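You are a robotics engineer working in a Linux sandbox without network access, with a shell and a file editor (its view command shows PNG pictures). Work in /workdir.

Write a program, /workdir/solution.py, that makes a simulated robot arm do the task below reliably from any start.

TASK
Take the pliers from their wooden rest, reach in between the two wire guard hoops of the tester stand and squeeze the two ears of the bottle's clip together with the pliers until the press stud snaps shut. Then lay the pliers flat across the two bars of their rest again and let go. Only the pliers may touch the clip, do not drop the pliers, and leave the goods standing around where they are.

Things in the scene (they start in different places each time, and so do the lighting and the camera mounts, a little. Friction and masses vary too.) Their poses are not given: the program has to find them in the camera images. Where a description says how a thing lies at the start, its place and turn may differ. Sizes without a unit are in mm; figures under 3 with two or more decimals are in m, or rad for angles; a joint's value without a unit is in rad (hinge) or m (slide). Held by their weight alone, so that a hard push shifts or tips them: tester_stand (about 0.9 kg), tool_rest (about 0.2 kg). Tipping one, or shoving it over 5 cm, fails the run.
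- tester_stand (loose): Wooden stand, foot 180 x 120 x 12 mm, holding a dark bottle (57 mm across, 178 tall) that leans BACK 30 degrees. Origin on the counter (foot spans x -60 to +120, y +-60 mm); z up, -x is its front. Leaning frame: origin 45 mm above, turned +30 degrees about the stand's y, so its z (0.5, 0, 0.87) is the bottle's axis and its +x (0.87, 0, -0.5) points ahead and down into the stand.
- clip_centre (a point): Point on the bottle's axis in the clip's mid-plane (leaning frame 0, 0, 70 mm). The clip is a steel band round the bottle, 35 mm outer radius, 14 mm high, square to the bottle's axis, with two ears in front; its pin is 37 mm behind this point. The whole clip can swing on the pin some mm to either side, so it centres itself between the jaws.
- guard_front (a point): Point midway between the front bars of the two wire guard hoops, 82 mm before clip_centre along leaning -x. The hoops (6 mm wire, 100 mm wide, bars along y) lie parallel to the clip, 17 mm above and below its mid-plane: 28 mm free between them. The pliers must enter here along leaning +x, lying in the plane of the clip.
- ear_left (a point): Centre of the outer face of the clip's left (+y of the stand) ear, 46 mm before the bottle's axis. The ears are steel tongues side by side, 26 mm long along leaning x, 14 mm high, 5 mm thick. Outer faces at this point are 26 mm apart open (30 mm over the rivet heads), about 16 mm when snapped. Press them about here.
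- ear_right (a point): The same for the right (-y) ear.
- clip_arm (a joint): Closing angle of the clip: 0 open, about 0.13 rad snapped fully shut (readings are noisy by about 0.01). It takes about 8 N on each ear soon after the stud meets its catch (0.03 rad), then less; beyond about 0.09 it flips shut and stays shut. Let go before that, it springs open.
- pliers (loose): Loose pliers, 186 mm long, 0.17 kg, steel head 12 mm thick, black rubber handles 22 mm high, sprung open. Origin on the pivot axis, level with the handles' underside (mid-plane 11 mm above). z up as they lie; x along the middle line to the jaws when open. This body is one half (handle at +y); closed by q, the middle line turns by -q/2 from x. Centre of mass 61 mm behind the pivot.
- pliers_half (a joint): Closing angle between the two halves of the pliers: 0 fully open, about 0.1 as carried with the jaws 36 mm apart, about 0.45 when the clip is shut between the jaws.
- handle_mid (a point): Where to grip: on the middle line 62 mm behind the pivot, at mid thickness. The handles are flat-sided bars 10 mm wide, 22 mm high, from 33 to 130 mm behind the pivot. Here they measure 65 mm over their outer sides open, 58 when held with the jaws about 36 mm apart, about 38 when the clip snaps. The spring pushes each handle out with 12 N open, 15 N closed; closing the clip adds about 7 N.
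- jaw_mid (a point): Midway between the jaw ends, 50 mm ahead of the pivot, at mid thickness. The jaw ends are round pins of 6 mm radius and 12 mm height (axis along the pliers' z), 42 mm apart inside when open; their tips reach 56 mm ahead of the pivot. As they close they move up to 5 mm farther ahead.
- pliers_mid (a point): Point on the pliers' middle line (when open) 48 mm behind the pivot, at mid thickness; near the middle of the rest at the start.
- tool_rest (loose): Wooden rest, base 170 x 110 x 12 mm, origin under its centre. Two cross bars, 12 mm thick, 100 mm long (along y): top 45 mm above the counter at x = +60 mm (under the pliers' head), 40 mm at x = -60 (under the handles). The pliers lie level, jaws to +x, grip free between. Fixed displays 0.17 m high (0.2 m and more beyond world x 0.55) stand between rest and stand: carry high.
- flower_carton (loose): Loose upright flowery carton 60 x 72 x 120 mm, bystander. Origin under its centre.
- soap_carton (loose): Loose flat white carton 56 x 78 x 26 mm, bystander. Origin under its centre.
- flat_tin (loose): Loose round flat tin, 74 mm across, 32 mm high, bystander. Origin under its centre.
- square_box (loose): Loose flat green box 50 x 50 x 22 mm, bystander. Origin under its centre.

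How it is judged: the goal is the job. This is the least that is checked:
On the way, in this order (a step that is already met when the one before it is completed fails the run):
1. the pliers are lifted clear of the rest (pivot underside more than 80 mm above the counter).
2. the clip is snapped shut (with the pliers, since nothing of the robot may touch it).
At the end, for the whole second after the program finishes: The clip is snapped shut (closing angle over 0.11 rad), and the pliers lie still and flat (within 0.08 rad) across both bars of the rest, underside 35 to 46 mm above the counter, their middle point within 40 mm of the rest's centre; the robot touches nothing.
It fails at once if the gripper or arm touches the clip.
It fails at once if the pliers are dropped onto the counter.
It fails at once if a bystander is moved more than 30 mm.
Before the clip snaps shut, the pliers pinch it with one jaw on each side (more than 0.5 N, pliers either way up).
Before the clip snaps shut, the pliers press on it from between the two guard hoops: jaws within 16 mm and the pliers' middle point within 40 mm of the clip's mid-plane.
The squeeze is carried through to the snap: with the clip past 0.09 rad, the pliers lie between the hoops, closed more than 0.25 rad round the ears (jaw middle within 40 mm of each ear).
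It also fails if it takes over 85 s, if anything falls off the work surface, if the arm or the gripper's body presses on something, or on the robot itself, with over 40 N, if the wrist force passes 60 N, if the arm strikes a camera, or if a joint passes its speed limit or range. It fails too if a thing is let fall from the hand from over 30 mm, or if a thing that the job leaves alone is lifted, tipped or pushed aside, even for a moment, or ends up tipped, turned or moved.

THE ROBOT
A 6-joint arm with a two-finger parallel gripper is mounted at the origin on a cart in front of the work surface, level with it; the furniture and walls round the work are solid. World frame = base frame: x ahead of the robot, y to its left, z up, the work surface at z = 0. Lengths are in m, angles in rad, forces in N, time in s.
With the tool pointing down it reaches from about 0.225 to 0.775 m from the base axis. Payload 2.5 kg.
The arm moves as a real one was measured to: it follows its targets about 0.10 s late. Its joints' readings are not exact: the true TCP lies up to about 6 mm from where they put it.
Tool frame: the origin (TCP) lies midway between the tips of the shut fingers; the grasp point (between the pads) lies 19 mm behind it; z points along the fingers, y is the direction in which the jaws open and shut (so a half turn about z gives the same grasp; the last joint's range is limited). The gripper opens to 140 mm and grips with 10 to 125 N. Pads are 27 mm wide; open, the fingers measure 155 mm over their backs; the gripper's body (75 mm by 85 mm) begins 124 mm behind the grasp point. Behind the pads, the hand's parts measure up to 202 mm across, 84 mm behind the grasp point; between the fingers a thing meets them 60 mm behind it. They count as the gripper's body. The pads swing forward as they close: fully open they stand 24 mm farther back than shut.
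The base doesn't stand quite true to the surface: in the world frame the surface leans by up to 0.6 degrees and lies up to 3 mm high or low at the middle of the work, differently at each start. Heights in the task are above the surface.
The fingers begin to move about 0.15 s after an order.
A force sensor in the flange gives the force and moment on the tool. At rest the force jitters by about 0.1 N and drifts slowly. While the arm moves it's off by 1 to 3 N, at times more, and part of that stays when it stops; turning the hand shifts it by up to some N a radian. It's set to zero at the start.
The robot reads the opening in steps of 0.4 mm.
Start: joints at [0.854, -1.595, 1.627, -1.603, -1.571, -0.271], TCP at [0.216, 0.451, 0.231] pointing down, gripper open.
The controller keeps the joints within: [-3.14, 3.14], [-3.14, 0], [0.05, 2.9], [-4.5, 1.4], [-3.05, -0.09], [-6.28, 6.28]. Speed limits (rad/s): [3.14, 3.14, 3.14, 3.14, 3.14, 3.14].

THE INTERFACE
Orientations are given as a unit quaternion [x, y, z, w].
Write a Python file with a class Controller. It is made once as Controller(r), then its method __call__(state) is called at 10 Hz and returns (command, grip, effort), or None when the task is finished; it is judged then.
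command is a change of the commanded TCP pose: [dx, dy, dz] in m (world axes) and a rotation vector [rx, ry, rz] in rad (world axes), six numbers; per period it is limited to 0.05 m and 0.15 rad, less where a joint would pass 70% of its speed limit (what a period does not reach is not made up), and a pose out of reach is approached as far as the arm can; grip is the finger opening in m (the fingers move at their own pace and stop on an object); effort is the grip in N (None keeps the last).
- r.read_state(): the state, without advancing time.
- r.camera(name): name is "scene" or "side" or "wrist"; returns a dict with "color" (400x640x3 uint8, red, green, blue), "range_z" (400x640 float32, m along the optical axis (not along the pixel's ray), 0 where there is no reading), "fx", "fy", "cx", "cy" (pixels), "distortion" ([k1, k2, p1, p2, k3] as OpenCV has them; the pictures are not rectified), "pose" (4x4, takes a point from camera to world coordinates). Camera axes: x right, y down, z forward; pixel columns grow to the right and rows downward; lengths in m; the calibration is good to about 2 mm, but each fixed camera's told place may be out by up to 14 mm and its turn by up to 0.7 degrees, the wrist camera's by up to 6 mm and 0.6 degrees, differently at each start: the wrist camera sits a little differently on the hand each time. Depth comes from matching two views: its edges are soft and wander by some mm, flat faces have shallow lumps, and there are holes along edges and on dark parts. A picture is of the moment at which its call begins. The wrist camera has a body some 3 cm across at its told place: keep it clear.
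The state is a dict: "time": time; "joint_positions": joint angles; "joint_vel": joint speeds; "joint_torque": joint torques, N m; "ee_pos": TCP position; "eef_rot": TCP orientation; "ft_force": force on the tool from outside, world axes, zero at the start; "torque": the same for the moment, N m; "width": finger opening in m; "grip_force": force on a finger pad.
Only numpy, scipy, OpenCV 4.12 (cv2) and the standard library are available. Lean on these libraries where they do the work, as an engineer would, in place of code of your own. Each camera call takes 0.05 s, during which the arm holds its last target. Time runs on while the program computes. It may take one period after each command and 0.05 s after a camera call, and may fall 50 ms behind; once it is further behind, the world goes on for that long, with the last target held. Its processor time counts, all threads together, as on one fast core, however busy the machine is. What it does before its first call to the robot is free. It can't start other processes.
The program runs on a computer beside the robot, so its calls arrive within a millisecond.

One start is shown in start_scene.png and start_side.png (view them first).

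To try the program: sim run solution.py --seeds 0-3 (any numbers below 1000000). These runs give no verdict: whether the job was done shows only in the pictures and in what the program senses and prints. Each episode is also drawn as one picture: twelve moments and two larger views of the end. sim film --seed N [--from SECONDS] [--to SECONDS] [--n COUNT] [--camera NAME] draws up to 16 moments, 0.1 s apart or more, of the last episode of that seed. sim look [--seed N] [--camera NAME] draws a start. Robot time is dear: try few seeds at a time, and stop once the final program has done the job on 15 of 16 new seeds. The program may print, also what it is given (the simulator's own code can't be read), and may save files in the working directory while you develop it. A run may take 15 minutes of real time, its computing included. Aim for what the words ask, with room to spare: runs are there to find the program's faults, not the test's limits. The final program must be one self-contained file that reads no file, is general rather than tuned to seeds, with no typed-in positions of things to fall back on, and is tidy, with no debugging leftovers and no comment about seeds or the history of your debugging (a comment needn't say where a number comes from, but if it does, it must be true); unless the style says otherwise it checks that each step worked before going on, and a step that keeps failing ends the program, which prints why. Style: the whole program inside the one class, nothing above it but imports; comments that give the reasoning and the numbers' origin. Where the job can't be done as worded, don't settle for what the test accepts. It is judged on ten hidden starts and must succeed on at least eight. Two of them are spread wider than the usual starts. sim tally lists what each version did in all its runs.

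View /workdir/start_scene.png

View /workdir/start_side.png

```bash
cd /workdir; ls -la; sim --help; sim run --help; sim look --help; sim film --help; nproc; python3 -V
```

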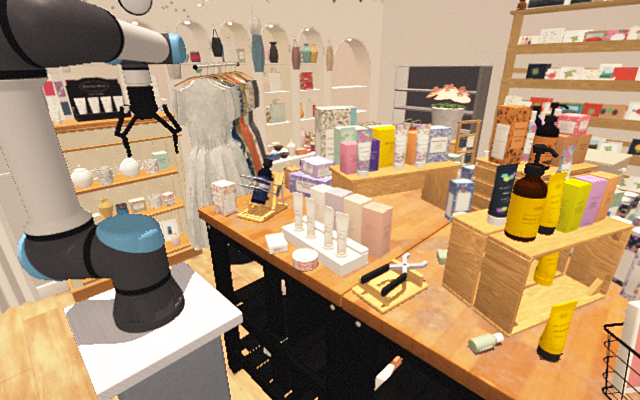

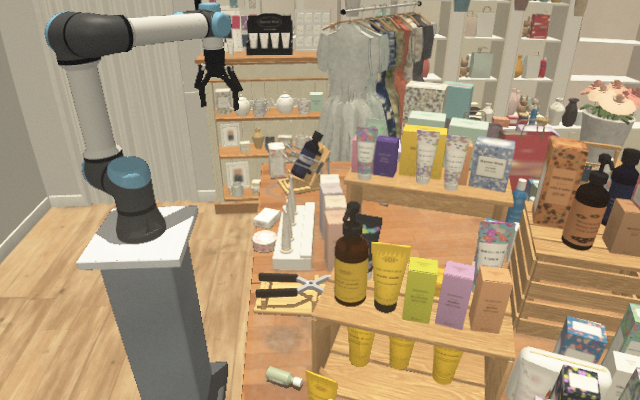

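```text
total 896
drwxr-xr-x  3 agent agent   4096 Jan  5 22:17 .
drwxr-xr-x 23 root  root    4096 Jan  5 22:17 ..
drwxr-xr-x  2 agent agent   4096 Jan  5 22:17 pics
-rw-r--r--  1 agent agent 478916 Jan  1  1970 start_scene.png
-rw-r--r--  1 agent agent 422527 Jan  1  1970 start_side.png
usage: sim [-h] {run,look,film,tally} ...

positional arguments:
  {run,look,film,tally}

options:
  -h, --help            show this help message and exit
usage: sim run [-h] [--seeds SEEDS] [--film] program

positional arguments:
  program

options:
  -h, --help     show this help message and exit
  --seeds SEEDS
  --film
usage: sim look [-h] [--seed SEED] [--camera CAMERA]

options:
  -h, --help       show this help message and exit
  --seed SEED
  --camera CAMERA
usage: sim film [-h] [--seed SEED] [--from START] [--to STOP] [--n N]
                [--camera CAMERA]

options:
  -h, --help       show this help message and exit
  --seed SEED
  --from START
  --to STOP
  --n N
  --camera CAMERA
4
Python 3.13.15
```

```bash
cd /workdir; mkdir -p data; cat > probe0.py <<'E'
import numpy as np, pickle, time
class Controller:
    def __init__(s,r):
        s.r=r
    def __call__(s,st):
        d={n:s.r.camera(n) for n in ("scene","side","wrist")}
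        d['st']=st
        print(st)
        for n in ("scene","side","wrist"):
            print(n,{k:v for k,v in d[n].items() if k not in('color','range_z')})
        pickle.dump(d,open('data/p0_%d.pkl'%(time.time()*1000),'wb'))
        return None
E
time sim run probe0.py --seeds 0-7 | head -120; ls data pics; python3 -c "import matplotlib; print('mpl')"; pip list 2>/dev/null
```

```text
seed 0: ran (1.45 s)
  peaks (forces smoothed over 0.04 s; joint_speed as a share of its limit): {'wrist_N': 0.03, 'joint_speed': 0.0}
  printed:
    {'time': 0.0, 'joint_positions': array([ 0.853692, -1.5945  ,  1.627212, -1.6035  , -1.5708  , -0.27132 ]), 'joint_vel': array([ 1.52485392e-03, -5.84051238e-04, -2.97218412e-03, -1.06717125e-03,
           -2.13415727e-03,  3.70593732e-05]), 'joint_torque': array([ 2.56244089e-03, -2.26133652e+01, -2.37156535e+01, -2.68164379e+00,
           -2.12839946e-02,  1.29523379e-02]), 'ee_pos': array([0.21558857, 0.45113845, 0.23119296]), 'eef_rot': array([ 8.45921299e-01,  5.33307749e-01, -3.46086786e-06,  2.95455258e-06]), 'ft_force': array([0., 0., 0.]), 'torque': array([-6.57360591e-05, -9.24927352e-04,  5.59498174e-04]), 'grip_force': 0.0, 'width': 0.13986}
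    scene {'fx': 329.2756455433376, 'fy': 329.2756455433376, 'cx': 319.1903156054573, 'cy': 206.32918236318588, 'distortion': array([-0.00771744,  0.        ,  0.        ,  0.        ,  0.        ]), 'pose': array([[ 0.71517504, -0.28916757,  0.63632286, -0.12910128],
           [-0.6977836 , -0.24292013,  0.67386042, -0.73333948],
           [-0.04028295, -0.9259438 , -0.3755068 ,  0.50706754],
           [ 0.        ,  0.        ,  0.        ,  1.        ]])}
    side {'fx': 433.91564578804207, 'fy': 433.91564578804207, 'cx': 317.0168986463926, 'cy': 199.92135076068064, 'distortion': array([-0.09064367,  0.        ,  0.        ,  0.        ,  0.        ]), 'pose': array([[ 0.99517344, -0.06718518,  0.07152604,  0.44040498],
           [-0.09426107, -0.45177637,  0.88713751, -1.18267511],
           [-0.02728871, -0.88959781, -0.45592879,  0.70914597],
           [ 0.        ,  0.        ,  0.        ,  1.        ]])}
    wrist {'fx': 338.80629834796474, 'fy': 338.80629834796474, 'cx': 318.4704958698599, 'cy': 202.36901692498296, 'distortion': array([0.0175081, 0.       , 0.       , 0.       , 0.       ]), 'pose': array([[ 9.02267172e-01, -4.18271571e-01, -1.04703595e-01,
             2.53353389e-01],
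           [-4.31176992e-01, -8.74926427e-01, -2.20431731e-01,
             5.24656285e-01],
           [ 5.92384117e-04,  2.44034096e-01, -9.69766471e-01,
             4.54871939e-01],
           [ 0.00000000e+00,  0.00000000e+00,  0.00000000e+00,
             1.00000000e+00]])}
seed 1: ran (1.45 s)
  peaks (forces smoothed over 0.04 s; joint_speed as a share of its limit): {'wrist_N': 0.02, 'joint_speed': 0.0}
  printed:
    {'time': 0.0, 'joint_positions': array([ 0.853704, -1.5945  ,  1.6272  , -1.603512, -1.5708  , -0.271296]), 'joint_vel': array([-0.00052865,  0.00043209, -0.00174788, -0.00034547,  0.0033018 ,
            0.00222288]), 'joint_torque': array([-2.01508124e-01, -2.22260663e+01, -2.37224542e+01, -2.69565066e+00,
            1.05919676e-02,  3.02434218e-02]), 'ee_pos': array([0.21558868, 0.45114737, 0.23120006]), 'eef_rot': array([ 8.45924499e-01,  5.33302674e-01,  8.03397206e-06, -4.90654046e-07]), 'ft_force': array([0., 0., 0.]), 'torque': array([0.01072043, 0.00714654, 0.00403958]), 'grip_force': 0.0, 'width': 0.13986}
    scene {'fx': 329.2756455433376, 'fy': 329.2756455433376, 'cx': 319.1903156054573, 'cy': 206.32918236318588, 'distortion': array([-0.00771744,  0.        ,  0.        ,  0.        ,  0.        ]), 'pose': array([[ 0.72037399, -0.27297021,  0.63761162, -0.10536784],
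           [-0.69350649, -0.26957549,  0.66811512, -0.70950807],
           [-0.01049106, -0.92348055, -0.38350178,  0.50893333],
           [ 0.        ,  0.        ,  0.        ,  1.        ]])}
    side {'fx': 433.91564578804207, 'fy': 433.91564578804207, 'cx': 317.0168986463926, 'cy': 199.92135076068064, 'distortion': array([-0.09064367,  0.        ,  0.        ,  0.        ,  0.        ]), 'pose': array([[ 0.9966007 , -0.05767077,  0.05883137,  0.46420097],
           [-0.07963679, -0.49152616,  0.86721394, -1.17414525],
           [-0.02109574, -0.86895116, -0.49444803,  0.73831124],
           [ 0.        ,  0.        ,  0.        ,  1.        ]])}
    wrist {'fx': 338.80629834796474, 'fy': 338.80629834796474, 'cx': 318.4704958698599, 'cy': 202.36901692498296, 'distortion': array([0.0175081, 0.       , 0.       , 0.       , 0.       ]), 'pose': array([[ 9.02267220e-01, -4.18271446e-01, -1.04703681e-01,
             2.53352387e-01],
           [-4.31176892e-01, -8.74926424e-01, -2.20431942e-01,
             5.24656917e-01],
           [ 5.92369996e-04,  2.44034323e-01, -9.69766414e-01,
             4.54873084e-01],
           [ 0.00000000e+00,  0.00000000e+00,  0.00000000e+00,
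             1.00000000e+00]])}
seed 2: ran (1.45 s)
  peaks (forces smoothed over 0.04 s; joint_speed as a share of its limit): {'wrist_N': 0.02, 'joint_speed': 0.0}
  printed:
    {'time': 0.0, 'joint_positions': array([ 0.853716, -1.5945  ,  1.627212, -1.6035  , -1.570812, -0.271284]), 'joint_vel': array([-6.69055578e-04, -1.13375731e-03,  2.71717784e-03,  4.90591030e-05,
            2.75345665e-03, -1.91476898e-03]), 'joint_torque': array([ 5.36335861e-02, -2.27838070e+01, -2.37110058e+01, -2.67810969e+00,
           -1.70093830e-02, -2.33386268e-02]), 'ee_pos': array([0.21558085, 0.45114091, 0.23119296]), 'eef_rot': array([ 8.45924499e-01,  5.33302674e-01, -1.73807579e-06,  8.70202910e-06]), 'ft_force': array([0., 0., 0.]), 'torque': array([-0.00016457,  0.00155744,  0.00117446]), 'grip_force': 0.0, 'width': 0.13986}
    scene {'fx': 329.2756455433376, 'fy': 329.2756455433376, 'cx': 319.1903156054573, 'cy': 206.32918236318588, 'distortion': array([-0.00771744,  0.        ,  0.        ,  0.        ,  0.        ]), 'pose': array([[ 0.7223693 , -0.26463013,  0.63886891, -0.13730933],
           [-0.69149384, -0.27063324,  0.66977154, -0.7278671 ],
           [-0.00434257, -0.92559632, -0.37848725,  0.50218973],
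           [ 0.        ,  0.        ,  0.        ,  1.        ]])}
    side {'fx': 433.91564578804207, 'fy': 433.91564578804207, 'cx': 317.0168986463926, 'cy': 199.92135076068064, 'distortion': array([-0.09064367,  0.        ,  0.        ,  0.        ,  0.        ]), 'pose': array([[ 0.99626532, -0.04724076,  0.07227534,  0.46409782],
           [-0.08579467, -0.44726823,  0.89027546, -1.17973244],
           [-0.00973082, -0.89315141, -0.44965083,  0.72479355],
           [ 0.        ,  0.        ,  0.        ,  1.        ]])}
    wrist {'fx': 338.80629834796474, 'fy': 338.80629834796474, 'cx': 318.4704958698599, 'cy': 202.36901692498296, 'distortion': array([0.0175081, 0.       , 0.       , 0.       , 0.       ]), 'pose': array([[ 9.02267087e-01, -4.18271760e-01, -1.04703572e-01,
             2.53346231e-01],
           [-4.31177170e-01, -8.74926345e-01, -2.20431711e-01,
             5.24658135e-01],
           [ 5.92445848e-04,  2.44034068e-01, -9.69766478e-01,
             4.54872445e-01],
           [ 0.00000000e+00,  0.00000000e+00,  0.00000000e+00,
             1.00000000e+00]])}
seed 3: ran (1.45 s)
  peaks (forces smoothed over 0.04 s; joint_speed as a share of its limit): {'wrist_N': 0.02, 'joint_speed': 0.0}
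  printed:
    {'time': 0.0, 'joint_positions': array([ 0.853704, -1.5945  ,  1.6272  , -1.6035  , -1.570788, -0.271296]), 'joint_vel': array([-1.14398884e-03,  1.19869086e-03, -2.64561249e-05,  1.20310534e-03,
           -9.28431525e-04, -7.85889311e-04]), 'joint_torque': array([ 2.62322021e-01, -2.29314855e+01, -2.37113735e+01, -2.63723557e+00,
            1.51041760e-02, -4.62283755e-03]), 'ee_pos': array([0.21558285, 0.45114698, 0.23119886]), 'eef_rot': array([ 8.45924499e-01,  5.33302674e-01,  5.63944236e-07, -4.51541295e-06]), 'ft_force': array([0., 0., 0.]), 'torque': array([-0.0084396 ,  0.00132187,  0.00643372]), 'grip_force': 0.0, 'width': 0.13986}
    scene {'fx': 329.2756455433376, 'fy': 329.2756455433376, 'cx': 319.1903156054573, 'cy': 206.32918236318588, 'distortion': array([-0.00771744,  0.        ,  0.        ,  0.        ,  0.        ]), 'pose': array([[ 0.74182978, -0.22740819,  0.63085188, -0.12930056],
           [-0.6697807 , -0.2974185 ,  0.68039404, -0.71233914],
           [ 0.03289984, -0.92726897, -0.37294752,  0.50272516],
           [ 0.        ,  0.        ,  0.        ,  1.        ]])}
    side {'fx': 433.91564578804207, 'fy': 433.91564578804207, 'cx': 317.0168986463926, 'cy': 199.92135076068064, 'distortion': array([-0.09064367,  0.        ,  0.        ,  0.        ,  0.        ]), 'pose': array([[ 0.99566914, -0.00787372,  0.0926335 ,  0.43249436],
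           [-0.08509424, -0.47848467,  0.87396304, -1.17565385],
           [ 0.03744237, -0.8780606 , -0.47708243,  0.72491726],
           [ 0.        ,  0.        ,  0.        ,  1.        ]])}
    wrist {'fx': 338.80629834796474, 'fy': 338.80629834796474, 'cx': 318.4704958698599, 'cy': 202.36901692498296, 'distortion': array([0.0175081, 0.       , 0.       , 0.       , 0.       ]), 'pose': array([[ 9.02267195e-01, -4.18271519e-01, -1.04703610e-01,
             2.53351164e-01],
           [-4.31176946e-01, -8.74926411e-01, -2.20431886e-01,
             5.24657151e-01],
           [ 5.92425808e-04,  2.44034243e-01, -9.69766434e-01,
             4.54872980e-01],
           [ 0.00000000e+00,  0.00000000e+00,  0.00000000e+00,
             1.00000000e+00]])}
seed 4: ran (1.45 s)
  peaks (forces smoothed over 0.04 s; joint_speed as a share of its limit): {'wrist_N': 0.02, 'joint_speed': 0.0}
  printed:
    {'time': 0.0, 'joint_positions': array([ 0.853704, -1.5945  ,  1.6272  , -1.603488, -1.5708  , -0.271296]), 'joint_vel': array([-0.00038649,  0.00077903, -0.00074514, -0.00082647, -0.00124528,
            0.00030647]), 'joint_torque': array([-1.39980657e-01, -2.23093112e+01, -2.37449264e+01, -2.68703020e+00,
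           -4.57703442e-02, -1.76364394e-02]), 'ee_pos': array([0.21558325, 0.45114115, 0.23119766]), 'eef_rot': array([ 8.45924499e-01,  5.33302674e-01, -3.46081467e-06,  2.95461487e-06]), 'ft_force': array([0., 0., 0.]), 'torque': array([ 0.00149712, -0.00280011,  0.01310315]), 'grip_force': 0.0, 'width': 0.13986}
    scene {'fx': 329.2756455433376, 'fy': 329.2756455433376, 'cx': 319.1903156054573, 'cy': 206.32918236318588, 'distortion': array([-0.00771744,  0.        ,  0.        ,  0.        ,  0.        ]), 'pose': array([[ 0.71954672, -0.29021863,  0.63089275, -0.11546863],
           [-0.69444267, -0.29890857,  0.65452505, -0.70154513],
           [-0.00137611, -0.9090802 , -0.41661888,  0.54017686],
           [ 0.        ,  0.        ,  0.        ,  1.        ]])}
    side {'fx': 433.91564578804207, 'fy': 433.91564578804207, 'cx': 317.0168986463926, 'cy': 199.92135076068064, 'distortion': array([-0.09064367,  0.        ,  0.        ,  0.        ,  0.        ]), 'pose': array([[ 0.99671605, -0.02974404,  0.07531536,  0.45109533],
           [-0.08041084, -0.47325314,  0.87724886, -1.17472548],
           [ 0.00955031, -0.88042419, -0.47409074,  0.7434958 ],
           [ 0.        ,  0.        ,  0.        ,  1.        ]])}
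    wrist {'fx': 338.80629834796474, 'fy': 338.80629834796474, 'cx': 318.4704958698599, 'cy': 202.36901692498296, 'distortion': array([0.0175081, 0.       , 0.       , 0.       , 0.       ]), 'pose': array([[ 9.02267184e-01, -4.18271516e-01, -1.04703717e-01,
             2.53354104e-01],
           [-4.31176968e-01, -8.74926401e-01, -2.20431882e-01,
             5.24656580e-01],
           [ 5.92331361e-04,  2.44034284e-01, -9.69766424e-01,
             4.54873496e-01],
           [ 0.00000000e+00,  0.00000000e+00,  0.00000000e+00,
             1.00000000e+00]])}
seed 5: ran (1.45 s)
  peaks (forces smoothed over 0.04 s; joint_speed as a share of its limit): {'wrist_N': 0.02, 'joint_speed': 0.0}
  printed:
    {'time': 0.0, 'joint_positions': array([ 0.853704, -1.5945  ,  1.6272  , -1.603512, -1.570788, -0.27132 ]), 'joint_vel': array([ 0.00086874,  0.00283836, -0.00126659, -0.00235256,  0.00100524,
           -0.00056619]), 'joint_torque': array([-7.47213080e-03, -2.28671307e+01, -2.37506881e+01, -2.65035560e+00,
           -5.95534877e-02,  1.50840040e-02]), 'ee_pos': array([0.21558557, 0.45115009, 0.23120006]), 'eef_rot': array([ 8.45918099e-01,  5.33312825e-01,  6.31141246e-06, -6.23797168e-06]), 'ft_force': array([0., 0., 0.]), 'torque': array([-0.01261035, -0.0044352 , -0.00107584]), 'grip_force': 0.0, 'width': 0.13986}
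    scene {'fx': 329.2756455433376, 'fy': 329.2756455433376, 'cx': 319.1903156054573, 'cy': 206.32918236318588, 'distortion': array([-0.00771744,  0.        ,  0.        ,  0.        ,  0.        ]), 'pose': array([[ 0.71164077, -0.26464792,  0.65079098, -0.11837801],
           [-0.70229243, -0.24321439,  0.66905313, -0.70210851],
           [-0.01878179, -0.93317107, -0.35894151,  0.49956068],
           [ 0.        ,  0.        ,  0.        ,  1.        ]])}
data:
p0_1799187527332.pkl
p0_1799187527346.pkl
p0_1799187527495.pkl
p0_1799187527501.pkl
p0_1799187533457.pkl
p0_1799187533571.pkl
p0_1799187533683.pkl
p0_1799187534075.pkl

pics:

real	0m14.498s
user	0m0.029s
sys	0m0.007s
Traceback (most recent call last):
  File "<string>", line 1, in <module>
    import matplotlib; print('mpl')
    ^^^^^^^^^^^^^^^^^
ModuleNotFoundError: No module named 'matplotlib'
```

```bash
cd /workdir; cat > lib.py <<'E'
import numpy as np, cv2, pickle, glob
from scipy.spatial.transform import Rotation as R
def cloud(c):
    h,w=c['range_z'].shape
    K=np.array([[c['fx'],0,c['cx']],[0,c['fy'],c['cy']],[0,0,1]])
    uv=np.stack(np.meshgrid(np.arange(w),np.arange(h)),-1).reshape(-1,1,2).astype(np.float32)
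    n=cv2.undistortPoints(uv,K,c['distortion']).reshape(h,w,2)
    z=c['range_z']
    p=np.dstack([n*z[...,None],z])
    return p@c['pose'][:3,:3].T+c['pose'][:3,3], z>0
def ortho(P,C,xr,yr,res,zr=(-0.02,0.25),dot=1):
    m=(P[:,0]>xr[0])&(P[:,0]<xr[1])&(P[:,1]>yr[0])&(P[:,1]<yr[1])&(P[:,2]>zr[0]-0.02)&(P[:,2]<zr[1]+.2)
    P=P[m];C=C[m];o=np.argsort(P[:,2]);P=P[o];C=C[o]
    H=int((xr[1]-xr[0])/res)+dot+1;W=int((yr[1]-yr[0])/res)+dot+1
    i=((xr[1]-P[:,0])/res).astype(int);j=((yr[1]-P[:,1])/res).astype(int)
    a=np.zeros((H,W,3),np.uint8)+np.uint8([60,0,60]);b=a*0
    hc=cv2.applyColorMap((np.clip((P[:,2]-zr[0])/(zr[1]-zr[0]),0,1)*255).astype(np.uint8)[:,None],cv2.COLORMAP_TURBO)[:,0]
    for di in range(dot):
      for dj in range(dot):
        a[i+di,j+dj]=C[:,::-1];b[i+di,j+dj]=hc
    return a,b
E
cat > v0.py <<'E'
from lib import *
rows=[]
for f in sorted(glob.glob('data/p0_*')):
    d=pickle.load(open(f,'rb'));P=[];C=[]
    for n in('scene','side','wrist'):
        p,m=cloud(d[n]);P.append(p[m]);C.append(d[n]['color'][m])
    a,b=ortho(np.vstack(P),np.vstack(C),(0.2,0.9),(-.7,.8),0.002,dot=2)
    for im in(a,b):
        for x in np.arange(.2,.9,.1):
            for y in np.arange(-.7,.8,.1): cv2.circle(im,(int((.8-y)/.002),int((.9-x)/.002)),2 if abs(y)<.01 else 1,(255,255,255),-1)
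    rows.append(np.hstack([a,b]))
cv2.imwrite('pics/o1.png',np.vstack(rows[:4]));cv2.imwrite('pics/o2.png',np.vstack(rows[4:]))
cv2.imwrite('pics/w.png',d['wrist']['color'][...,::-1])
T=np.eye(4);T[:3,:3]=R.from_quat(d['st']['eef_rot']).as_matrix();T[:3,3]=d['st']['ee_pos']
print(np.linalg.inv(T)@d['wrist']['pose'])
E
python3 v0.py
```

View /workdir/pics/o1.png

View /workdir/pics/o2.png

```text
[[-6.68135911e-07 -9.69763101e-01 -2.44048207e-01  8.26076086e-02]
 [ 9.99999829e-01 -1.43279978e-04  5.66607316e-04  2.37302047e-03]
 [-5.84442090e-04 -2.44048165e-01  9.69762936e-01 -2.23679302e-01]
 [ 0.00000000e+00  0.00000000e+00  0.00000000e+00  1.00000000e+00]]
```

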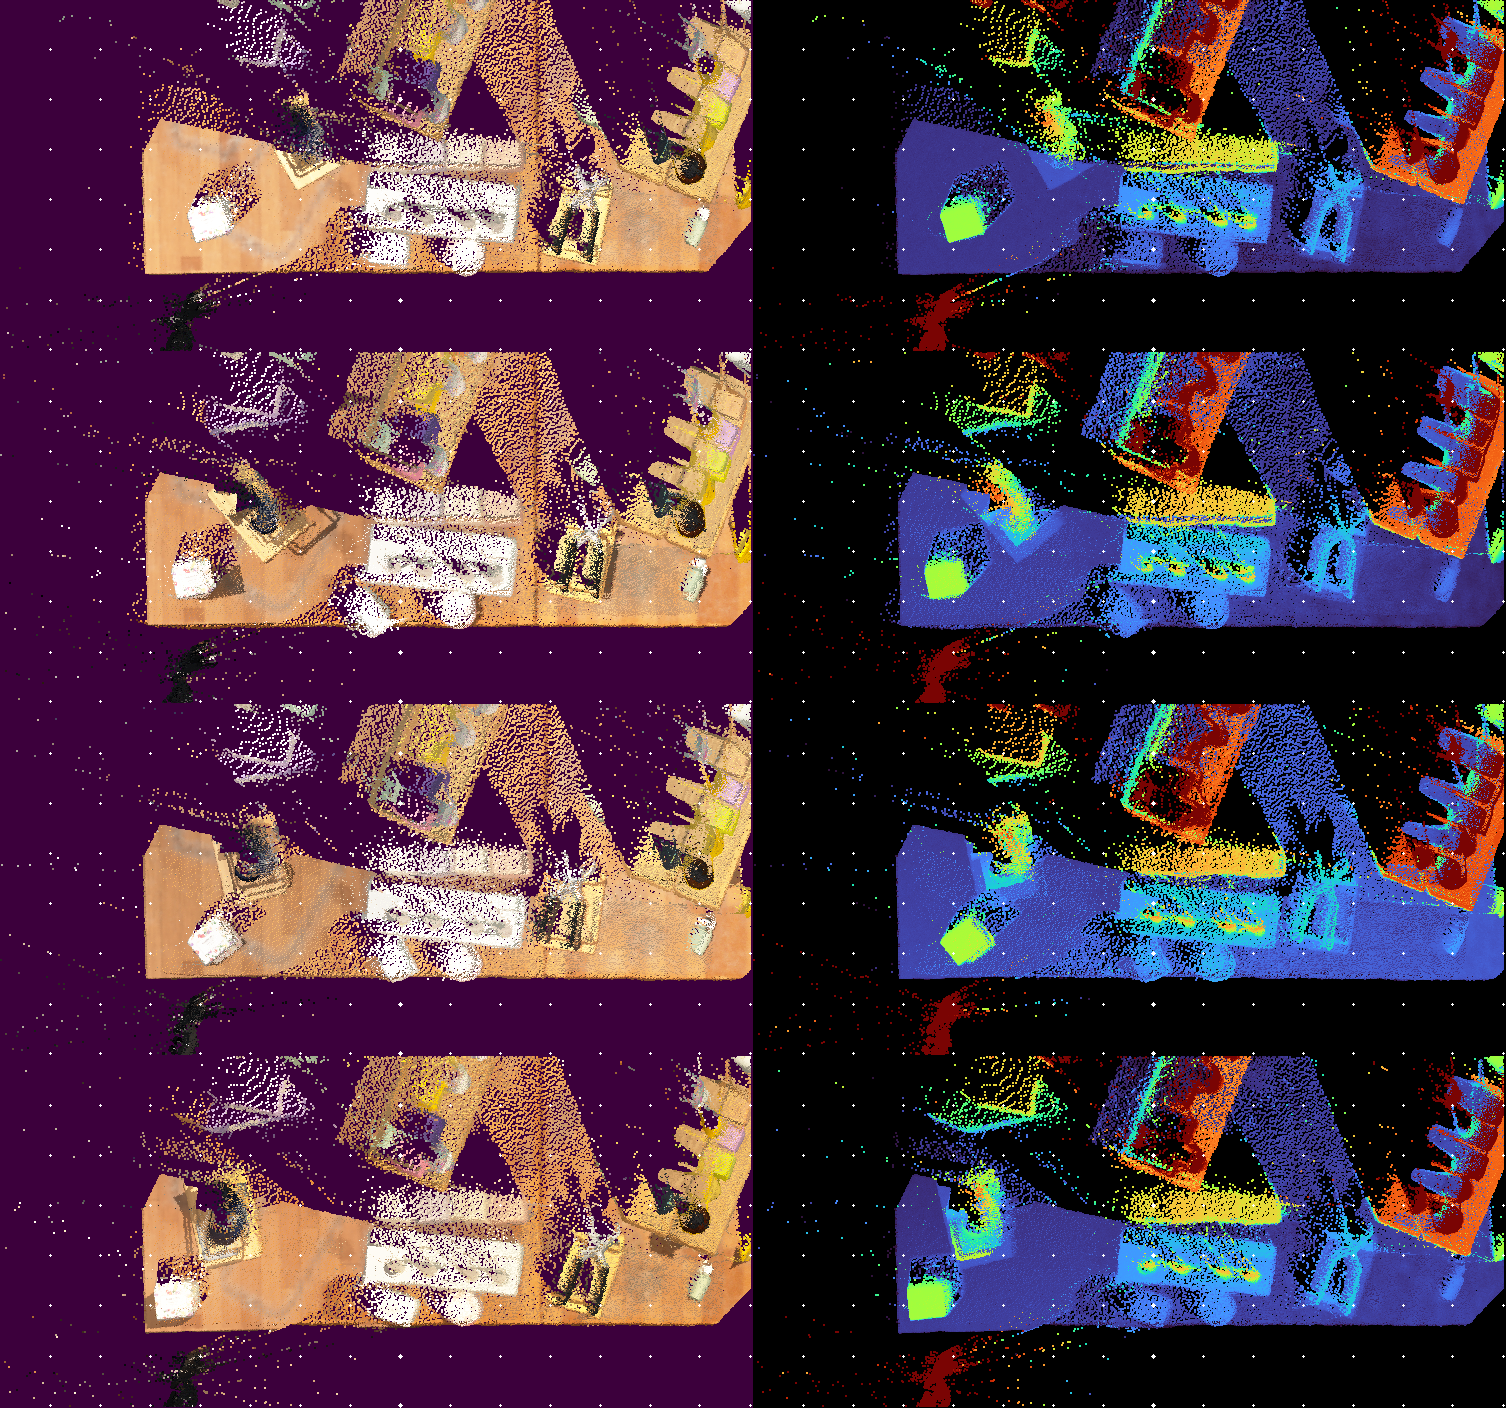

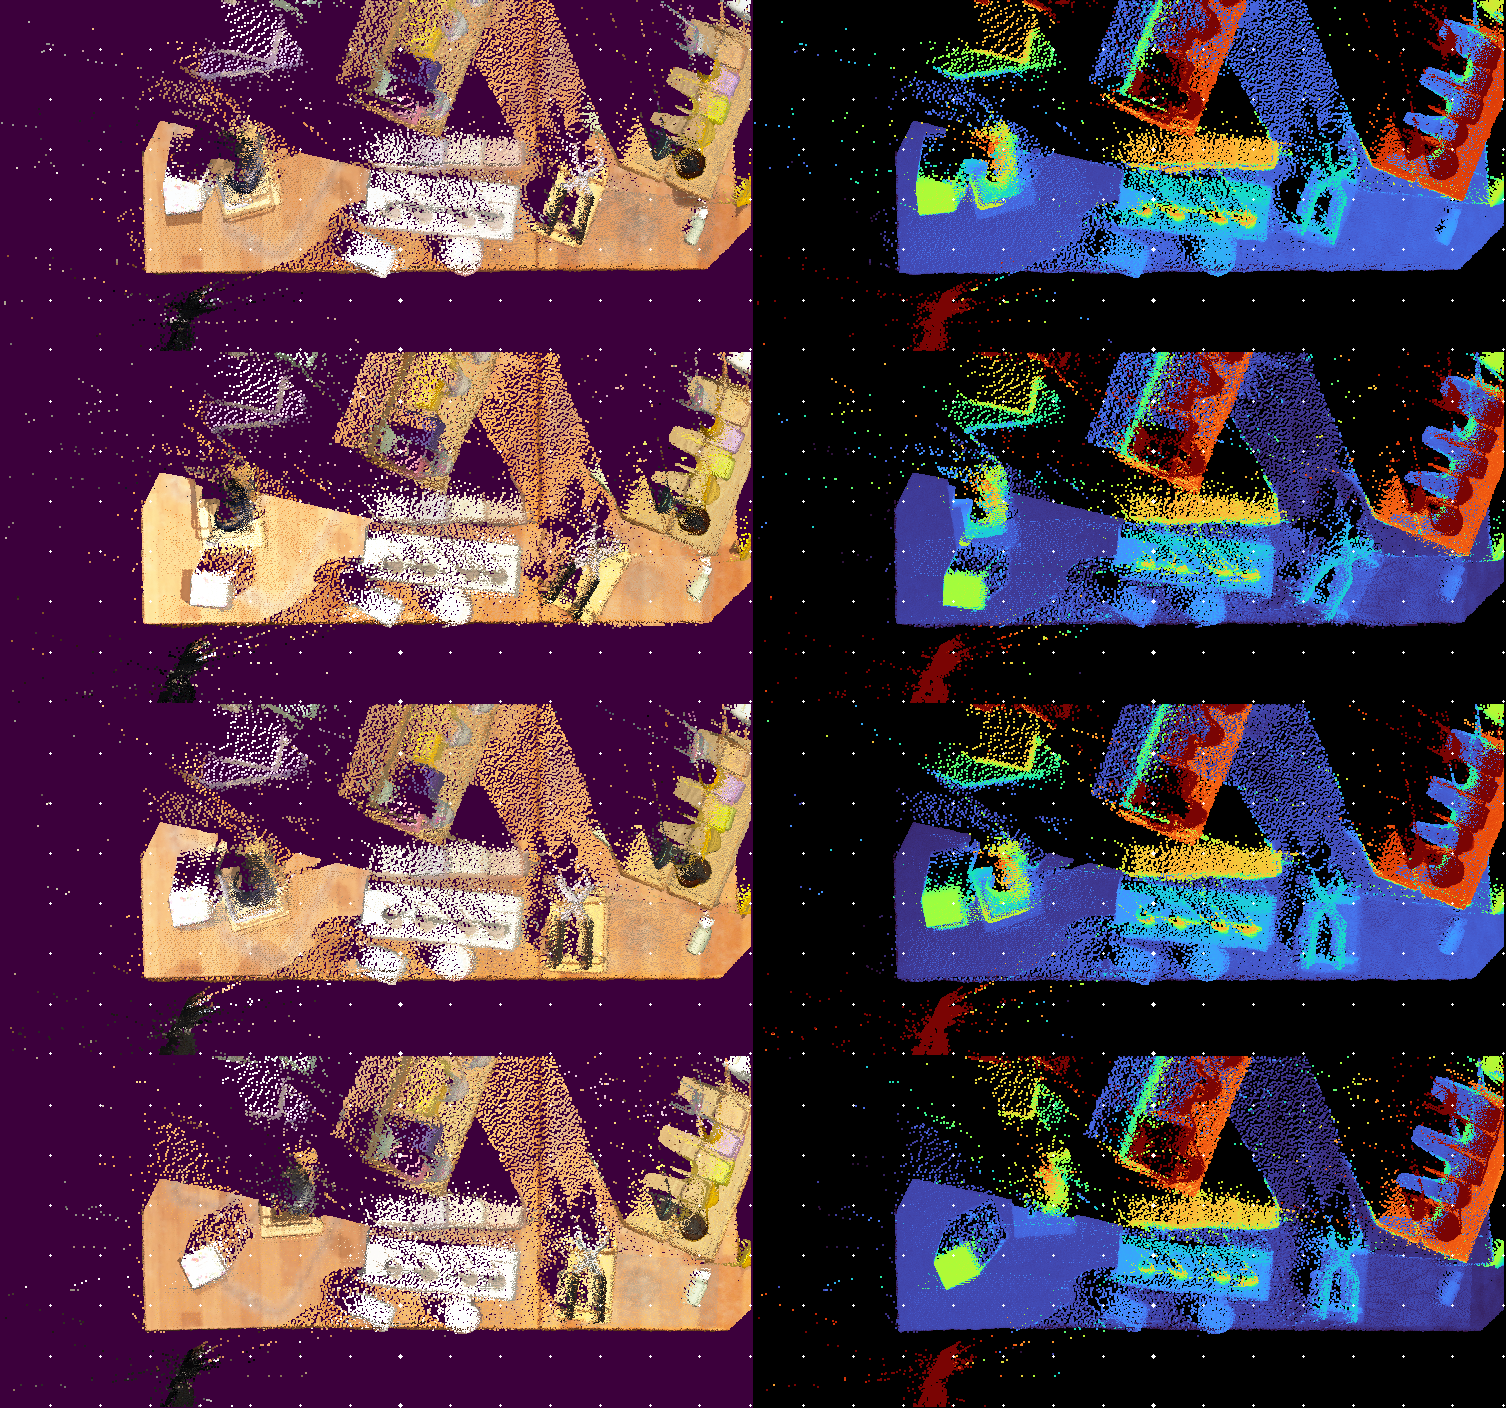

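```bash
cd /workdir; cat > base.txt <<'E'
import numpy as np, pickle, time, cv2
from scipy.spatial.transform import Rotation as R
class Controller:
    def __init__(s,r):
        s.r=r; st=r.read_state(); s.st=st
        s.p=st['ee_pos'].copy(); s.R=R.from_quat(st['eef_rot']); s.grip=0.14; s.eff=40
        s.g=s.main(); s.log={}
    def __call__(s,st):
        s.st=st
        try: c=next(s.g)
        except StopIteration:
            pickle.dump(s.log,open('data/%s_%s.pkl'%(s.tag,s.id),'wb')); return None
        return c,s.grip,s.eff
    def wait(s,n):
        for i in range(n): yield np.zeros(6)
    def rot(s,yaw,pitch):
        return R.from_euler('ZY',[yaw,pitch])*R.from_euler('x',np.pi)
    def move(s,p,Rr,v=0.25,w=0.8):
        p=np.array(p,float);dp=p-s.p;dr=(Rr*s.R.inv()).as_rotvec()
        n=max(3,int(np.ceil(15*max(np.linalg.norm(dp)/v,np.linalg.norm(dr)/w))))
        u=np.linspace(0,1,n+1);u=np.diff(u*u*(3-2*u))
        for k in u: yield np.r_[dp,dr]*k
        s.p=p;s.R=Rr
        yield from s.wait(4)
        print('moved',round(s.st['time'],1),np.round((s.st['ee_pos']-p)*1e3,2),np.round((R.from_quat(s.st['eef_rot'])*Rr.inv()).as_rotvec(),4),s.st['joint_positions'].round(2),s.st['ft_force'].round(1))
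    def snap(s,k):
        c=s.r.camera('wrist');c['st']=s.st;s.log[k]=c
    def main(s):
        s.log['scene']=s.r.camera('scene');s.id='%d'%(-s.log['scene']['pose'][0,3]*1e5);print('id',s.id)
        yield from s.body()
E
cp base.txt probe1.py; cat >> probe1.py <<'E'
    tag='p1'
    def body(s):
        for i,y in enumerate((0.3,0,-0.3)):
            yield from s.move([0.45,y,0.33],s.rot(0,-0.3)); s.snap('s%d'%i)
E
sim run probe1.py --seeds 0-3; cat > v1.py <<'E'
from lib import *
rows=[]
for f in sorted(glob.glob('data/p1_*')):
    d=pickle.load(open(f,'rb'));print(f)
    rows.append(np.hstack([d[k]['color'][...,::-1] for k in('s0','s2')]))
cv2.imwrite('pics/a.png',np.vstack(rows))
rows=[]
for f in sorted(glob.glob('data/p1_*')):
    d=pickle.load(open(f,'rb'));r=[]
    for k,yr in(('s0',(0.1,0.5)),('s2',(-0.55,-0.15))):
        p,m=cloud(d[k]);r+=ortho(p[m],d[k]['color'][m],(0.35,0.75),yr,0.001,zr=(-.01,.2 if k=='s0' else .08),dot=2)
    rows.append(np.hstack(r))
cv2.imwrite('pics/b.png',np.vstack(rows))
E
python3 v1.py
```

View /workdir/pics/a.png

View /workdir/pics/b.png

```text
seed 0: ran (8.5 s)
  peaks (forces smoothed over 0.04 s; joint_speed as a share of its limit): {'wrist_N': 0.73, 'joint_speed': 0.23}
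  printed:
    id 12910
    moved 2.6 [-0.01  0.01  0.  ] [ 0.  0. -0.] [ 0.42 -1.68  1.56 -1.73 -1.69  0.4 ] [ 6.2 -5.9  1.9]
    moved 4.9 [ 0.    0.   -0.01] [ 0.  0. -0.] [-0.39 -1.96  1.77 -1.66 -1.46 -0.38] [ 6.4 -5.5  2.3]
    moved 7.2 [-0.   -0.01 -0.  ] [ 0. -0. -0.] [-1.01 -1.68  1.54 -1.59 -1.32 -0.99] [ 6.2 -5.5  2.1]
seed 1: ran (8.5 s)
  peaks (forces smoothed over 0.04 s; joint_speed as a share of its limit): {'wrist_N': 0.73, 'joint_speed': 0.23}
  printed:
    id 10536
    moved 2.6 [ 0.01 -0.01 -0.  ] [-0.  0. -0.] [ 0.42 -1.68  1.56 -1.73 -1.69  0.4 ] [-7.7  0.3 -1.3]
    moved 4.9 [ 0.   -0.02  0.01] [-0.  0. -0.] [-0.39 -1.96  1.77 -1.66 -1.46 -0.38] [-7.3  0.1 -0.7]
    moved 7.2 [-0.   -0.01 -0.  ] [ 0.  0. -0.] [-1.01 -1.68  1.54 -1.59 -1.32 -0.99] [-6.8  0.3 -0.9]
seed 2: ran (8.5 s)
  peaks (forces smoothed over 0.04 s; joint_speed as a share of its limit): {'wrist_N': 0.74, 'joint_speed': 0.23}
  printed:
    id 13730
    moved 2.6 [ 0.01  0.01 -0.  ] [0. 0. 0.] [ 0.42 -1.68  1.56 -1.73 -1.69  0.4 ] [-2.4 -1.  -0.3]
    moved 4.9 [ 0.01 -0.   -0.  ] [ 0. -0. -0.] [-0.39 -1.96  1.77 -1.66 -1.46 -0.38] [-2.1 -0.8 -0. ]
    moved 7.2 [0.01 0.   0.  ] [ 0. -0. -0.] [-1.01 -1.68  1.54 -1.59 -1.32 -0.99] [-2.3 -0.6  0.2]
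seed 3: ran (8.5 s)
  peaks (forces smoothed over 0.04 s; joint_speed as a share of its limit): {'wrist_N': 0.73, 'joint_speed': 0.23}
  printed:
    id 12930
    moved 2.6 [ 0.  0. -0.] [-0.  0.  0.] [ 0.42 -1.68  1.56 -1.73 -1.69  0.4 ] [-0.  -1.7 -0.3]
    moved 4.9 [ 0.01 -0.    0.  ] [-0. -0. -0.] [-0.39 -1.96  1.77 -1.66 -1.46 -0.38] [ 0.  -1.3  0.2]
    moved 7.2 [ 0.   -0.02 -0.01] [ 0.  0. -0.] [-1.01 -1.68  1.54 -1.59 -1.32 -0.99] [ 0.1 -1.4 -0.1]
seed 0 drawn, picture: /workdir/pics/film_12_0.png
seed 1 drawn, picture: /workdir/pics/film_12_1.png
seed 2 drawn, picture: /workdir/pics/film_12_2.png
seed 3 drawn, picture: /workdir/pics/film_12_3.png
4 run
data/p1_10536.pkl
data/p1_12910.pkl
data/p1_12930.pkl
data/p1_13730.pkl
```

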